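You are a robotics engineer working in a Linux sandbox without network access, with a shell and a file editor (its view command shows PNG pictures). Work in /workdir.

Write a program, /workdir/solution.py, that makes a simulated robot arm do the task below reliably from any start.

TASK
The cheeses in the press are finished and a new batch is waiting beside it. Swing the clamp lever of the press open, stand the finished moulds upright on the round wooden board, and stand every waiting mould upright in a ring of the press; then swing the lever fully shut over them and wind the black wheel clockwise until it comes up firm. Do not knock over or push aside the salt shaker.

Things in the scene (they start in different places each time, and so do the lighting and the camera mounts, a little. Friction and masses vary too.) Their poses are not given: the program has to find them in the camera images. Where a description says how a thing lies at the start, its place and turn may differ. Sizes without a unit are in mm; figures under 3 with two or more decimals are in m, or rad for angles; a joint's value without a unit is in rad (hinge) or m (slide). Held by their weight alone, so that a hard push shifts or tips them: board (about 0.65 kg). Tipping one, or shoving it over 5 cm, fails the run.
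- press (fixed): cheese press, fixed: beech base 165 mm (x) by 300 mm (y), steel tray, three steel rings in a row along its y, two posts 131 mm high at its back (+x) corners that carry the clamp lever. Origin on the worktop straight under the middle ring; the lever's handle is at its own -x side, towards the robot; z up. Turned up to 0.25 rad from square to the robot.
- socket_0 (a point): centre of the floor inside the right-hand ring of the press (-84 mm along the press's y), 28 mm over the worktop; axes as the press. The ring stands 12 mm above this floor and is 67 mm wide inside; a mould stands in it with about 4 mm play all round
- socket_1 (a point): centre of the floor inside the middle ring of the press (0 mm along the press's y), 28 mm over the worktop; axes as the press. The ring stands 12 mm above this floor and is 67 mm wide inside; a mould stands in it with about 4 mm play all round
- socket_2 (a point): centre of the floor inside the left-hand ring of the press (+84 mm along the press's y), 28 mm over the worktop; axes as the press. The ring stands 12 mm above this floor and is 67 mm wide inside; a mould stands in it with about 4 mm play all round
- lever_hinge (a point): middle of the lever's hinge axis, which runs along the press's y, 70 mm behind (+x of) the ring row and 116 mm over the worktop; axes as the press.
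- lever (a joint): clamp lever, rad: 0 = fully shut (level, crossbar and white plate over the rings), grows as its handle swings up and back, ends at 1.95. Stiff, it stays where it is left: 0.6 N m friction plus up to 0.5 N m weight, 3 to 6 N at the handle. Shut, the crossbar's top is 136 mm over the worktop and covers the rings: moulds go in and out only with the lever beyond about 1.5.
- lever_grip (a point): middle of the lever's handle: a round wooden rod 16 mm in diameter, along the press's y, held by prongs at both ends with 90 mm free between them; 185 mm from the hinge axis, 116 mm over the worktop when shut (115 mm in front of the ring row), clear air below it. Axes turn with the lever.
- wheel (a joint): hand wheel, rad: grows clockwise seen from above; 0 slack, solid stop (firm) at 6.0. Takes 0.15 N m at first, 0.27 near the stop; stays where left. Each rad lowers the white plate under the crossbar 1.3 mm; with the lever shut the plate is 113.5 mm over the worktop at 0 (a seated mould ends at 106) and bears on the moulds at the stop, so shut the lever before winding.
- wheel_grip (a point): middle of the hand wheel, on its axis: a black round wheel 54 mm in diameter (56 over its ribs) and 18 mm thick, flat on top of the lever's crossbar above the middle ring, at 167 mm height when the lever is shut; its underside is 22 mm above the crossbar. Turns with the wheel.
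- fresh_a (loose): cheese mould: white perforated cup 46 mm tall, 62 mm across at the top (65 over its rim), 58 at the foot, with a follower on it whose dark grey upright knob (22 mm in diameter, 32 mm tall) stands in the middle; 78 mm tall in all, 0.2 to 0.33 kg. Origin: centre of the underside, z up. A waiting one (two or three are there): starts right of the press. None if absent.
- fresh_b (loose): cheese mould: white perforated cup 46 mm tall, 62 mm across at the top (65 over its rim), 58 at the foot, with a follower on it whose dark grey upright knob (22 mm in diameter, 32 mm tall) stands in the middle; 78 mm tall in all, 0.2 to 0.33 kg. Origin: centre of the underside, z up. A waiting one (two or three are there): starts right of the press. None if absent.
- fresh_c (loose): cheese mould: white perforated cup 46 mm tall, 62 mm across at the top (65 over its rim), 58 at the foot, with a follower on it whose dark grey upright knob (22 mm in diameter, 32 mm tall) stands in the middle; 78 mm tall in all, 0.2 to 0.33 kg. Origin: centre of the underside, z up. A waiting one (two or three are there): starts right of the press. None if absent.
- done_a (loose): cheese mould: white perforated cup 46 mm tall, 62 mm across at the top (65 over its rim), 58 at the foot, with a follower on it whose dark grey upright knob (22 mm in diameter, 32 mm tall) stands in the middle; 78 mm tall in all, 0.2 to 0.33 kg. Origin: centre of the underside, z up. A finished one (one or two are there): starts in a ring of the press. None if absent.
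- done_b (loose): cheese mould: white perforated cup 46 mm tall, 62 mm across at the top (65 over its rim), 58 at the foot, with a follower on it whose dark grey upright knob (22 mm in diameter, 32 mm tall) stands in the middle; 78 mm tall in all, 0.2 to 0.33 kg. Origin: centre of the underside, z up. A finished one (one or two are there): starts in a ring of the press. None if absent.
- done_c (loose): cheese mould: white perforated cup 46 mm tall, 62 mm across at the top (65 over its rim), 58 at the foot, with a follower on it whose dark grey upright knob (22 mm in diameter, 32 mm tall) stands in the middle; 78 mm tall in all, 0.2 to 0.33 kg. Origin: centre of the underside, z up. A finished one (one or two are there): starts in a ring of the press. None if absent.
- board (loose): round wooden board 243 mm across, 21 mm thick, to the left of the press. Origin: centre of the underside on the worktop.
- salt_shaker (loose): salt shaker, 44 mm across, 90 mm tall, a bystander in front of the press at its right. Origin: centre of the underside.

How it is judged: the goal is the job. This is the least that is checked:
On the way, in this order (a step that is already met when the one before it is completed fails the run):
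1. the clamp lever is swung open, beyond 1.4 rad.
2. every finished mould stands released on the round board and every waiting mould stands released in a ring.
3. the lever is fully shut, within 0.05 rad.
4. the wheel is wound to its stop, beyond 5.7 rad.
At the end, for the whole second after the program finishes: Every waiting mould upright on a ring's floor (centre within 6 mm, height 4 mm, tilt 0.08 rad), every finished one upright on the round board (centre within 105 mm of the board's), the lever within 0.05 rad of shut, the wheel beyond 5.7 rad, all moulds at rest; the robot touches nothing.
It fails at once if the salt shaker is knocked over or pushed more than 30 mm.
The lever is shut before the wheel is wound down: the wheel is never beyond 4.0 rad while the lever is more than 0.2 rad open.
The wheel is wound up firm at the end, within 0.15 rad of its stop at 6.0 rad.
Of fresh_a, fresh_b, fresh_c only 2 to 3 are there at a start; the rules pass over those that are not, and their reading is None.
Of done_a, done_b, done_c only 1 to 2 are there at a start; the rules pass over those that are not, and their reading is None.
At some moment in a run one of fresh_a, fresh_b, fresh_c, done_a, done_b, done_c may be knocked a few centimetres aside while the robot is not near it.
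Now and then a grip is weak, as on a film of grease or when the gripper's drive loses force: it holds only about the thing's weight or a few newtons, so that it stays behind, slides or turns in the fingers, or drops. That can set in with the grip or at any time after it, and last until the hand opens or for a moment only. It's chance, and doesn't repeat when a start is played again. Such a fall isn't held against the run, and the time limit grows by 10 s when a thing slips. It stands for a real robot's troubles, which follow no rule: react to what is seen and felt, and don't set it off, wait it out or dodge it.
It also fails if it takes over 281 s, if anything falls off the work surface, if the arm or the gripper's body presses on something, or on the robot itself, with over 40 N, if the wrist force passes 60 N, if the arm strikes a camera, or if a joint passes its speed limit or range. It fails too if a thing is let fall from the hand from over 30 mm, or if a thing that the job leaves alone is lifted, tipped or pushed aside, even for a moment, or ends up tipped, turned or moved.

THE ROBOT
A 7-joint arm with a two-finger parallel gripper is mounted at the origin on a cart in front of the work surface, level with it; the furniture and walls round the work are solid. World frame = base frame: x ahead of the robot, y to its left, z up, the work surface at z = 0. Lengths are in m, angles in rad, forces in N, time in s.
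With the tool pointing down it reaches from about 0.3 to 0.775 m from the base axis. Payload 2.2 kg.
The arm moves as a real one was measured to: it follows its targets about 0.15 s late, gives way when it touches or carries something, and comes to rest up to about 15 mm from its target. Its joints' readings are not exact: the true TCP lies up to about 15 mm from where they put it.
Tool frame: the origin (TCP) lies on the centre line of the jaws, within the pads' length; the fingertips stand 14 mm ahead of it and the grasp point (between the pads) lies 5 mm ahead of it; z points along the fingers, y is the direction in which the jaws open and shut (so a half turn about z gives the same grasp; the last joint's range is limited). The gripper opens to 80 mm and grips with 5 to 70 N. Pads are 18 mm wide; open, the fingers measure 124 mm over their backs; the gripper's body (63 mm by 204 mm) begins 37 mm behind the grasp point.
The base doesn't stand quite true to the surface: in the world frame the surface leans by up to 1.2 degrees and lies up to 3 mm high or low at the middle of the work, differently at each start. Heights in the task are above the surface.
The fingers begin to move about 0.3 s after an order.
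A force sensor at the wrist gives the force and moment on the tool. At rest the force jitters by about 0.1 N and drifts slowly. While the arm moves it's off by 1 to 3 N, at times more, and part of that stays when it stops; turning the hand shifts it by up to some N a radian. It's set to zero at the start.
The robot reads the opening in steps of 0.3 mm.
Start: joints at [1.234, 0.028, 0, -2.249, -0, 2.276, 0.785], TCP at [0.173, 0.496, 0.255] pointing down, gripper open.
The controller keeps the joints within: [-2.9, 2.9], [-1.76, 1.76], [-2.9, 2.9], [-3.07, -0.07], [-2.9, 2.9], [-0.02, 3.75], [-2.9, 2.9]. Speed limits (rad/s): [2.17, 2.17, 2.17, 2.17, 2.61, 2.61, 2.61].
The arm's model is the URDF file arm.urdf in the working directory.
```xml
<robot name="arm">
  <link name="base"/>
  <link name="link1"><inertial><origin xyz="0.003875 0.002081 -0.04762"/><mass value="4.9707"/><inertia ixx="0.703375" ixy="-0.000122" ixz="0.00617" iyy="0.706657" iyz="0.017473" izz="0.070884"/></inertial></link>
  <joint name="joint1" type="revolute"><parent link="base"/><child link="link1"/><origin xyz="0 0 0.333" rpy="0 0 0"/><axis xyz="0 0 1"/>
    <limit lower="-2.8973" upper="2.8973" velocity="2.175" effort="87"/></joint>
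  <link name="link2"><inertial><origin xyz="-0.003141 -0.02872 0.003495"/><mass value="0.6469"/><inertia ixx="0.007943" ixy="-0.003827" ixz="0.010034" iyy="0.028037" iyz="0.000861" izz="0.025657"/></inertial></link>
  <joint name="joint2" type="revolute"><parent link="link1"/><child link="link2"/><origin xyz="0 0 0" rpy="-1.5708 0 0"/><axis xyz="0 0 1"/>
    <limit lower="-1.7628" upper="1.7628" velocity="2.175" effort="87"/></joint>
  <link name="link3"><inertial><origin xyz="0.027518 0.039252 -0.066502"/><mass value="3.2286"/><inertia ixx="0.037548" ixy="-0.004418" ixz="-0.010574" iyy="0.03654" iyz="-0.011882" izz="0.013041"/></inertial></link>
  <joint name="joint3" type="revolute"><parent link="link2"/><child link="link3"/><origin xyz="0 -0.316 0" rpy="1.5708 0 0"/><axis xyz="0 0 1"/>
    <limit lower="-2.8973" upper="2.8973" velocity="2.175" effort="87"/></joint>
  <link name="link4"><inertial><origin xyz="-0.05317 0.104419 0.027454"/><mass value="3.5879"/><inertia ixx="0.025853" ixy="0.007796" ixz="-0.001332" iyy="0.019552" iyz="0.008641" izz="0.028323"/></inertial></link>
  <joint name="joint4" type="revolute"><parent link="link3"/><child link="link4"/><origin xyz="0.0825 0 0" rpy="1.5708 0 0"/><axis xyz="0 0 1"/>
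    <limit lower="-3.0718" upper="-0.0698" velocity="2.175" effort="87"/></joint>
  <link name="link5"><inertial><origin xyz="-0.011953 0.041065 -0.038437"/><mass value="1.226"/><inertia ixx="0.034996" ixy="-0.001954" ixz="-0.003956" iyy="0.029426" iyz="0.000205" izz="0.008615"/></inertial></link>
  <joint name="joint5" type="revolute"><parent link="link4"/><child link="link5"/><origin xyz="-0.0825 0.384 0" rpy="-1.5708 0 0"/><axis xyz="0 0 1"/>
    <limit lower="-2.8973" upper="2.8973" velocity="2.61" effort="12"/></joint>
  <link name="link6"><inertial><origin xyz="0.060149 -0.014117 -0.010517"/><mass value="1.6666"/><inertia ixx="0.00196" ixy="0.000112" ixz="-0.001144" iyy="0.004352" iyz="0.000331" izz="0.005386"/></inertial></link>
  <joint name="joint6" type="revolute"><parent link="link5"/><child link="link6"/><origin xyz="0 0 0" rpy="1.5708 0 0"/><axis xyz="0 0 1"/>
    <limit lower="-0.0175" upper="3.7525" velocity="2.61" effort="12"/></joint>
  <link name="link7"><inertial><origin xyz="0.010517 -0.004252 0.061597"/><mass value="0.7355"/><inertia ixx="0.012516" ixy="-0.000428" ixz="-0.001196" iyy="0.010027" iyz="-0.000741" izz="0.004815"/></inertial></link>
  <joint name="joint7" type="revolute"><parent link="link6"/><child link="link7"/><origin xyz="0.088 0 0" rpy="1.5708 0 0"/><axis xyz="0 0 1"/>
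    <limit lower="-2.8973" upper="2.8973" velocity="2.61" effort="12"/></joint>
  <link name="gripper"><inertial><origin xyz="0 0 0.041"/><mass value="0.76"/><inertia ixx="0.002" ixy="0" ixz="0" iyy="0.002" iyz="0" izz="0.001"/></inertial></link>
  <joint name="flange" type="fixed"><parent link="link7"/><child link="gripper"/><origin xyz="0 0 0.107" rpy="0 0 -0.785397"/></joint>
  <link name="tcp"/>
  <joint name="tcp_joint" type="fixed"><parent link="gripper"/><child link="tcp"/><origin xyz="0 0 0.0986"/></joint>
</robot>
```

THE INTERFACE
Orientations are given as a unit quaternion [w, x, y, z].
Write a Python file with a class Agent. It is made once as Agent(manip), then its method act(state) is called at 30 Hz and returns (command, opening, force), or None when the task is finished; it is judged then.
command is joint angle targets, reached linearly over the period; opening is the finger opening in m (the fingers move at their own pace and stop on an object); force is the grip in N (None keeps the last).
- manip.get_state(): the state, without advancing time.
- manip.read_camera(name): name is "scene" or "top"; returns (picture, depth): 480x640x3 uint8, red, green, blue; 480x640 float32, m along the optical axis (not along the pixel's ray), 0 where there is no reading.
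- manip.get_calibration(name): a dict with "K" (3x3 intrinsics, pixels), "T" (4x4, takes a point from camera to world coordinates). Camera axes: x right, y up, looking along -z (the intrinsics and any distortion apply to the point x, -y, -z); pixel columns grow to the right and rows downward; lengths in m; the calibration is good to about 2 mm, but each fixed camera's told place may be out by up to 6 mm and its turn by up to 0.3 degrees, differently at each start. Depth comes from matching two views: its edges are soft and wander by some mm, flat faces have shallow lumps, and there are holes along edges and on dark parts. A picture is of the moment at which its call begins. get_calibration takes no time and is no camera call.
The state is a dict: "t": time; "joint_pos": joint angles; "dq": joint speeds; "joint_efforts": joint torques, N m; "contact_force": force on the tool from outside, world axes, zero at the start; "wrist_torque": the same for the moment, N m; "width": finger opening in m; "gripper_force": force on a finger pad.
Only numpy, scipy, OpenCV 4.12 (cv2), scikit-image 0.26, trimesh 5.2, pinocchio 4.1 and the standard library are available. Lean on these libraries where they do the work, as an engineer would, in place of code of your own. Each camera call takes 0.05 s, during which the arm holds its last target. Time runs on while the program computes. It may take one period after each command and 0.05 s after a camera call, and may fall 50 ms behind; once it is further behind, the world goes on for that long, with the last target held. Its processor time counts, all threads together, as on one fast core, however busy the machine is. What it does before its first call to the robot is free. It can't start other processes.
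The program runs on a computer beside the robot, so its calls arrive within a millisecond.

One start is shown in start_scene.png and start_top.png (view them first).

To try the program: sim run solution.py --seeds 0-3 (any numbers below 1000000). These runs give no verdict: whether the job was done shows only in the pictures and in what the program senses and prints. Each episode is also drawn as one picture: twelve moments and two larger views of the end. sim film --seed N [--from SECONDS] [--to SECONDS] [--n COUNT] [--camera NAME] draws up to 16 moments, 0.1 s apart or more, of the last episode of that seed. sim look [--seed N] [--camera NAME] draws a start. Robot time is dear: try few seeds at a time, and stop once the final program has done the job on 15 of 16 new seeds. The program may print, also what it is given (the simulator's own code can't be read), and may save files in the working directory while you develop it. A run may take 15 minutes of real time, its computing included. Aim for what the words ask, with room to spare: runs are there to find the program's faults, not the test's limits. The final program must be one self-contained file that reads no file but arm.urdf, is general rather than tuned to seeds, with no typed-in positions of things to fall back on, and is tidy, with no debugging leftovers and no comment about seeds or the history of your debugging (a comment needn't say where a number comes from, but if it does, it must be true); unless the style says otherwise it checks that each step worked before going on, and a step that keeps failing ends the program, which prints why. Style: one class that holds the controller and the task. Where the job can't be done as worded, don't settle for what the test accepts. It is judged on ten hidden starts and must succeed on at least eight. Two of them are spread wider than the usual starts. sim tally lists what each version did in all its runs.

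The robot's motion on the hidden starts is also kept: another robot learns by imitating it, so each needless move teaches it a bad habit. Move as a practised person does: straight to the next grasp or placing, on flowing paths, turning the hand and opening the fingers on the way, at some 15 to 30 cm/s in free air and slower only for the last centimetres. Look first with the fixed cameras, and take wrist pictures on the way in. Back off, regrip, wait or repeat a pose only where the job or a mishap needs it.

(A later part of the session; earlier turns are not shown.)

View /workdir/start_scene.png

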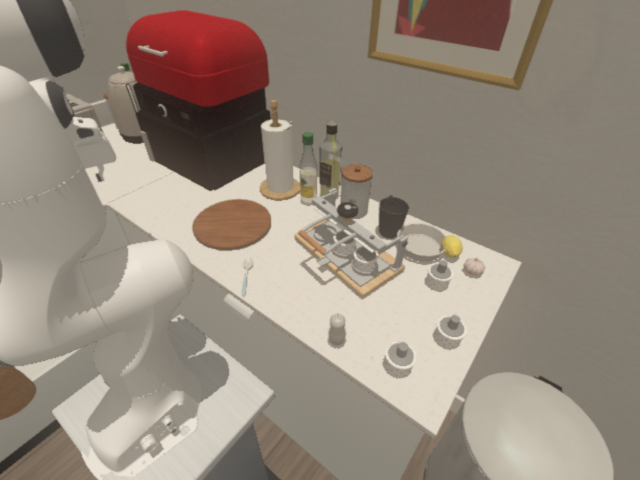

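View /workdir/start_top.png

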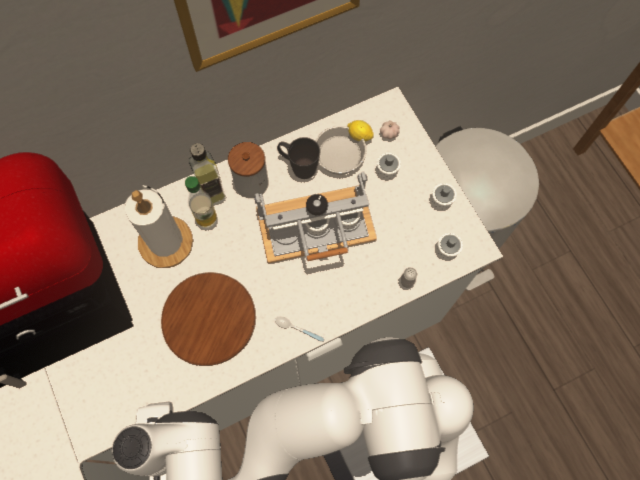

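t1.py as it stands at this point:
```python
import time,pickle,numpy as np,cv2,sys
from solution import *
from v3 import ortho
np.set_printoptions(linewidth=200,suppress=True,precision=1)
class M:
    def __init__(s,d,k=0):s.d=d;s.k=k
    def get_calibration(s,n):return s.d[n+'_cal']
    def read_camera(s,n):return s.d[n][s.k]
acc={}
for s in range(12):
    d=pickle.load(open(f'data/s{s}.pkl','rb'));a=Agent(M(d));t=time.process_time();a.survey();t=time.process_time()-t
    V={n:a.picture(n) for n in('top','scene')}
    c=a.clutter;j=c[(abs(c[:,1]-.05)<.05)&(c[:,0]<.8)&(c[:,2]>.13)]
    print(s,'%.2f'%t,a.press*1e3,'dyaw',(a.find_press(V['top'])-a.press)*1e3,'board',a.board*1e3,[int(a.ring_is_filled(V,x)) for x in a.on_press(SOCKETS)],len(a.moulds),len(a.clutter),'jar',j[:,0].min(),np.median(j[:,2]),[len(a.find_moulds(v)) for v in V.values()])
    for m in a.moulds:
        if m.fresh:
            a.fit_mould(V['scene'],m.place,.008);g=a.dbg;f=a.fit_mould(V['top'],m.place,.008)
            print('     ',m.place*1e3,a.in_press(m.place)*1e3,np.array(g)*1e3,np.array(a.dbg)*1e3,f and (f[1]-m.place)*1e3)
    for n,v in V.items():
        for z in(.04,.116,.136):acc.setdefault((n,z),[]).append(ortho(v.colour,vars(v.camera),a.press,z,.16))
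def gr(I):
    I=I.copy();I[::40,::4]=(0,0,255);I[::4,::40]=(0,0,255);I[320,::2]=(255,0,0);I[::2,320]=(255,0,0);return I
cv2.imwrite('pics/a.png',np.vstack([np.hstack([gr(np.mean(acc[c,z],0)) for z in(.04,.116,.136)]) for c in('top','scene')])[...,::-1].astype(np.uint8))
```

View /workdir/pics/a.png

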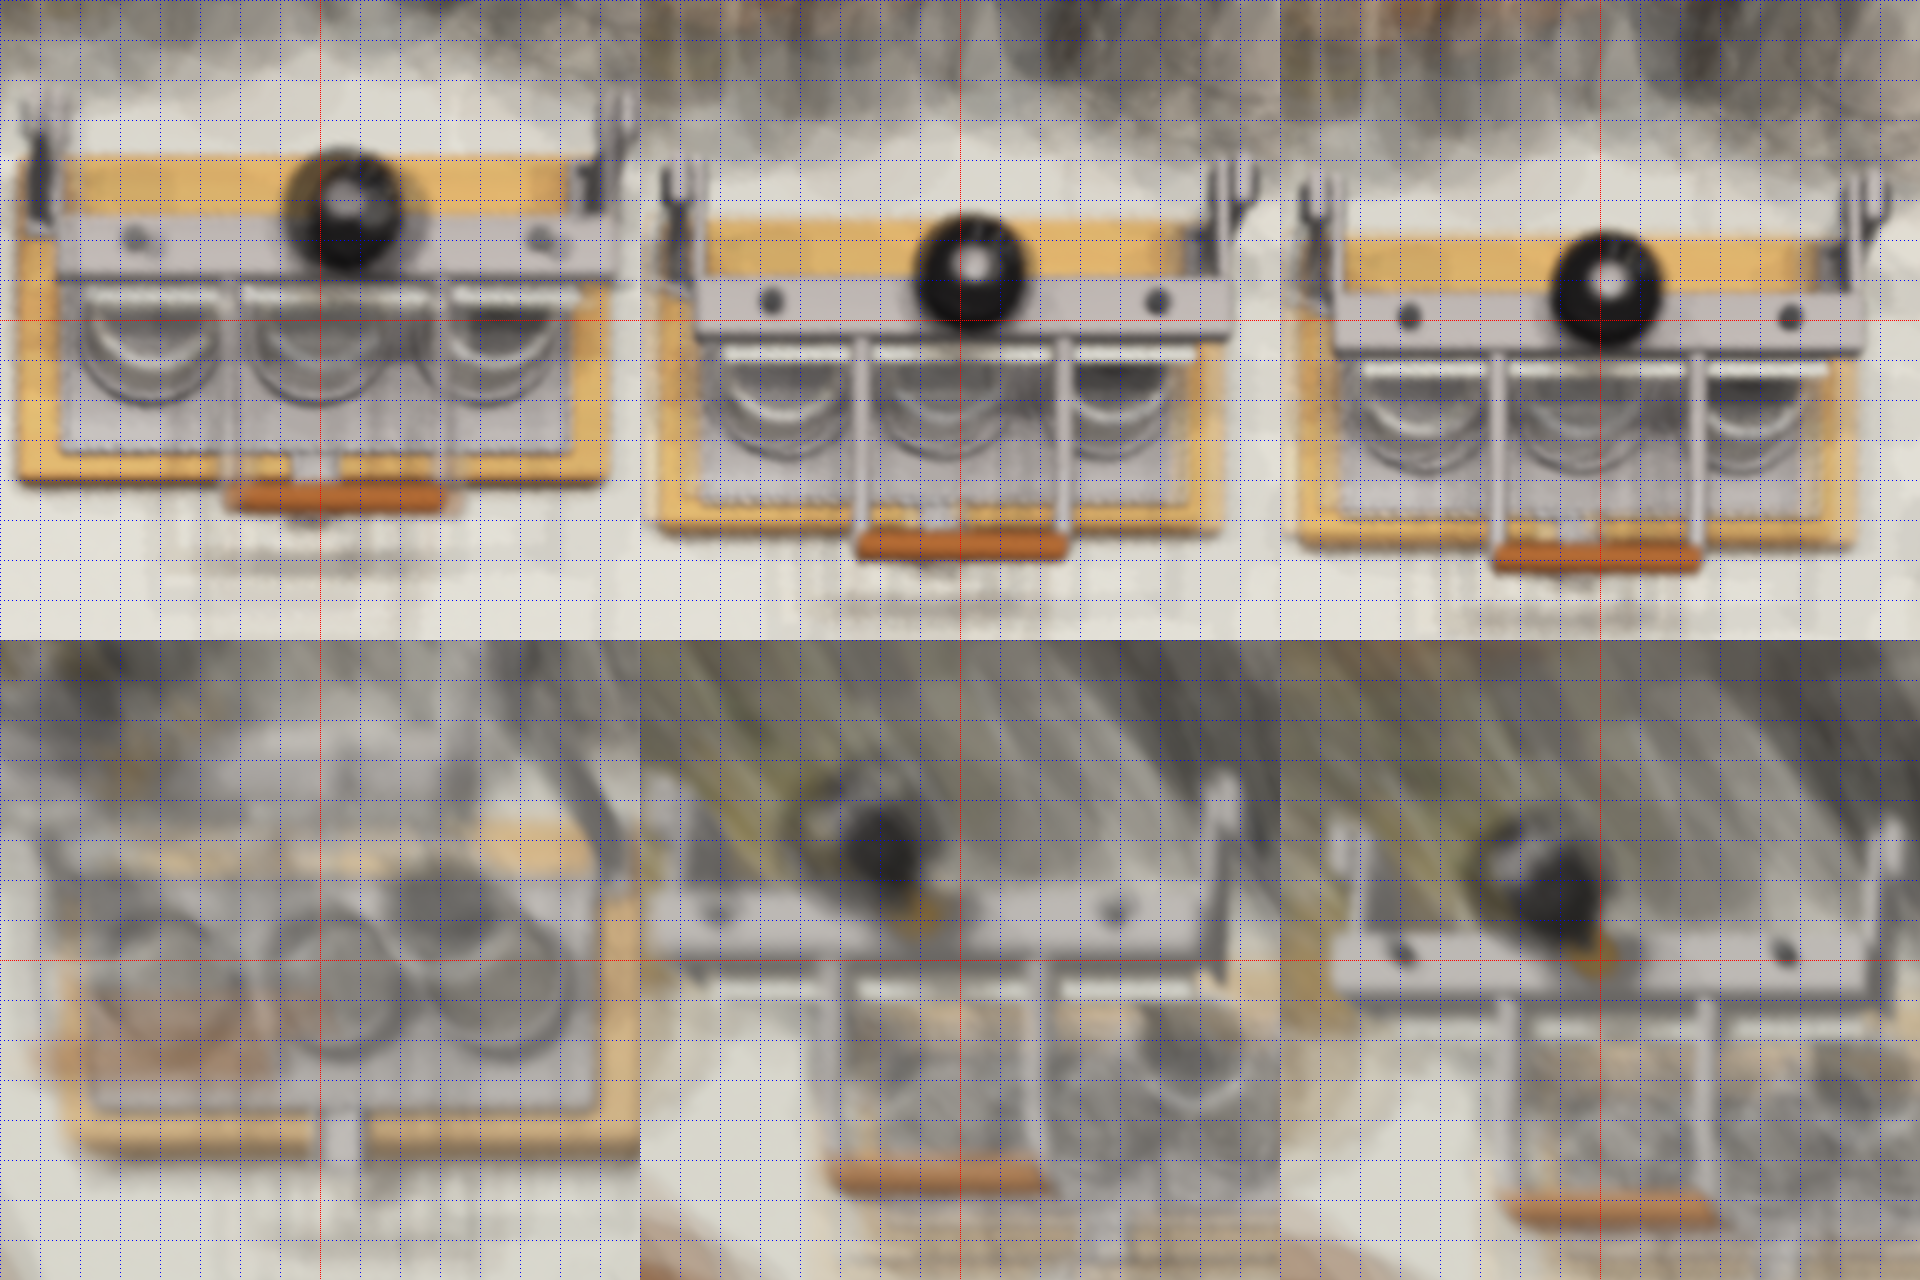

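```bash
cd /workdir; export OMP_NUM_THREADS=1 OPENBLAS_NUM_THREADS=1; cat > t2.py <<'E'
exec(open('t1.py').read().split('acc={}')[0])
import cProfile,pstats
cv2.setNumThreads(1)
acc={};R=[]
for s in range(12):
    d=pickle.load(open(f'data/s{s}.pkl','rb'));a=self=Agent(M(d))
    if s==1: cProfile.run('a.survey()','/tmp/p');pstats.Stats('/tmp/p').sort_stats('tottime').print_stats(8)
    else: a.survey()
    row=[]
    for n in('top','scene'):
        view=a.picture(n);wood=a.woodiness(view)
        front, side = np.r_[-0.12:-0.02:0.005, 0.02:0.12:0.005], np.arange(-0.055, 0.03, 0.003)
        def edge(pts,way,img,pose,f=lambda p:p):
            t=np.arange(-.007,.0071,.0002);way=np.array(way)
            return t[np.argmax([(a.sample(view,img,a.placed(pose,f(pts+(u+.003)*way)))-a.sample(view,img,a.placed(pose,f(pts+(u-.003)*way)))).mean() for u in t])]*way.sum()*1e3
        row+=[edge(p,w,wood,a.press) for p,w in[(self.grid([-0.060], front, [0.020]), [-1, 0, 0]),(self.grid([-0.075], front, [0.010]), [1, 0, 0]),(self.grid(side, [-0.130], [0.020]), [0, -1, 0]),(self.grid(side, [-0.150], [0.010]), [0, 1, 0])]]
        rod=np.linspace(-.042,.042,18);pins=self.grid([0], [-0.095, 0.095], [0.138]);around=(pins[:, None] + self.circle(0.009, 8)).reshape(-1, 3)
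        bar=np.r_[-.12:-.06:.005,.06:.12:.005]
        def mis(x):
            m=lambda img,p:a.sample(view,img,a.placed(a.press+x[:3]*[.001,.001,.01],HINGE+(p-HINGE)@pin.exp3(np.array([0,x[3]*.01,0])).T)).mean()
            return m(wood,HANDLE+a.grid([-.013,.013],rod,[0]))-m(wood,HANDLE+a.grid([-.004,.004],rod,[0]))+.5*(m(view.shade,pins)-m(view.shade,around))
        x=a.polish(mis,min(a.grid([-3,0.],[-3,0],[0],np.arange(0,14,2)),key=mis));row+=list(x)
    print(s,np.array(row[:8]),np.array(row[8:]));R.append(row)
print(np.median(R,0));print(np.std(R,0))
E
python3 t2.py
```

```text
0 [ 0.2  1.6 -0.6 -0.6  0.3  0.5  0.2  0. ] [ 1.4  2.   4.2 -0.  -7.4 -2.5  0.1  7.3]
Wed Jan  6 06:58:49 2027    /tmp/p

         59606 function calls (59592 primitive calls) in 3.763 seconds

   Ordered by: internal time
   List reduced from 371 to 8 due to restriction <8>

   ncalls  tottime  percall  cumtime  percall filename:lineno(function)
       80    2.866    0.036    2.866    0.036 {filter2D}
       11    0.140    0.013    0.142    0.013 /workdir/solution.py:318(unproject)
      928    0.120    0.000    0.120    0.000 /workdir/solution.py:311(project)
      913    0.080    0.000    0.080    0.000 {built-in method scipy.ndimage._nd_image.geometric_transform}
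        7    0.068    0.010    0.226    0.032 /workdir/solution.py:337(cloud)
       11    0.047    0.004    0.047    0.004 {method 'sort' of 'numpy.ndarray' objects}
      316    0.035    0.000    0.080    0.000 /workdir/solution.py:367(placed)
        3    0.019    0.006    0.019    0.006 {method 'at' of 'numpy.ufunc' objects}


1 [ -0.8   2.8  -0.2  -0.8 -12.5   2.1   0.8  18.8] [ 0.6 -1.8  1.8 -0.2 -9.5 -5.8  1.3  8.8]
2 [-1.4  0.4  0.4 -0.  -7.5  2.  -0.1 15.4] [ -2.6  -2.8   1.8  -2.6 -12.7  -4.6   0.4  13.5]
3 [-1.2  2.   0.2 -0.4 -8.1  1.7 -0.9 16.7] [ -1.4  -3.2   1.2  -2.2 -13.5  -7.   -0.8  13.2]
4 [ -1.2   0.2  -0.8  -0.4 -10.3   4.4   0.7  19. ] [ -1.8  -1.4   0.8  -3.4 -11.3  -4.1  -0.4  11.9]
5 [-0.4  1.2 -1.  -0.8 -8.2  3.6 -1.6 13.5] [ 2.   0.4  3.6 -1.4 -7.8 -2.5  0.5  7.7]
6 [-1.6 -7.   0.  -0.2 -9.7  2.   0.1 18.3] [ -2.   -2.    0.6  -2.2 -12.4  -7.1  -0.3  13.5]
7 [ -0.4   1.2  -0.4  -0.2 -11.7   3.5   2.3  18.6] [ 0.6 -1.   2.4 -2.6 -7.3 -3.1 -0.3  7.6]
8 [-1.2  1.  -0.6 -1.  -6.5  0.9 -0.4 13.4] [-1.  -3.6  1.2 -2.4 -9.7 -6.6 -0.5 10.5]
9 [-0.4  3.2  0.4 -0.6 -0.4  1.2 -0.8  4.1] [  0.2  -1.    1.8  -0.4 -10.9  -5.8  -1.3  10.1]
10 [ 0.8  3.   0.2 -0.  -0.3  0.  -1.1  1.1] [  0.8  -0.    2.2  -2.6 -10.1  -5.3  -0.6   7.1]
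11 [ 0.6  4.6 -0.6 -1.  -0.4  0.7  1.2  0.1] [ 4.6  4.2  4.8  0.8 -6.1 -2.6  1.8  3.3]
[-0.6  1.4 -0.3 -0.5 -7.8  1.8  0.  14.5  0.4 -1.2  1.8 -2.2 -9.9 -4.9 -0.3  9.4]
[0.8 2.8 0.5 0.3 4.6 1.3 1.1 7.5 1.9 2.1 1.3 1.3 2.3 1.7 0.9 3. ]
```

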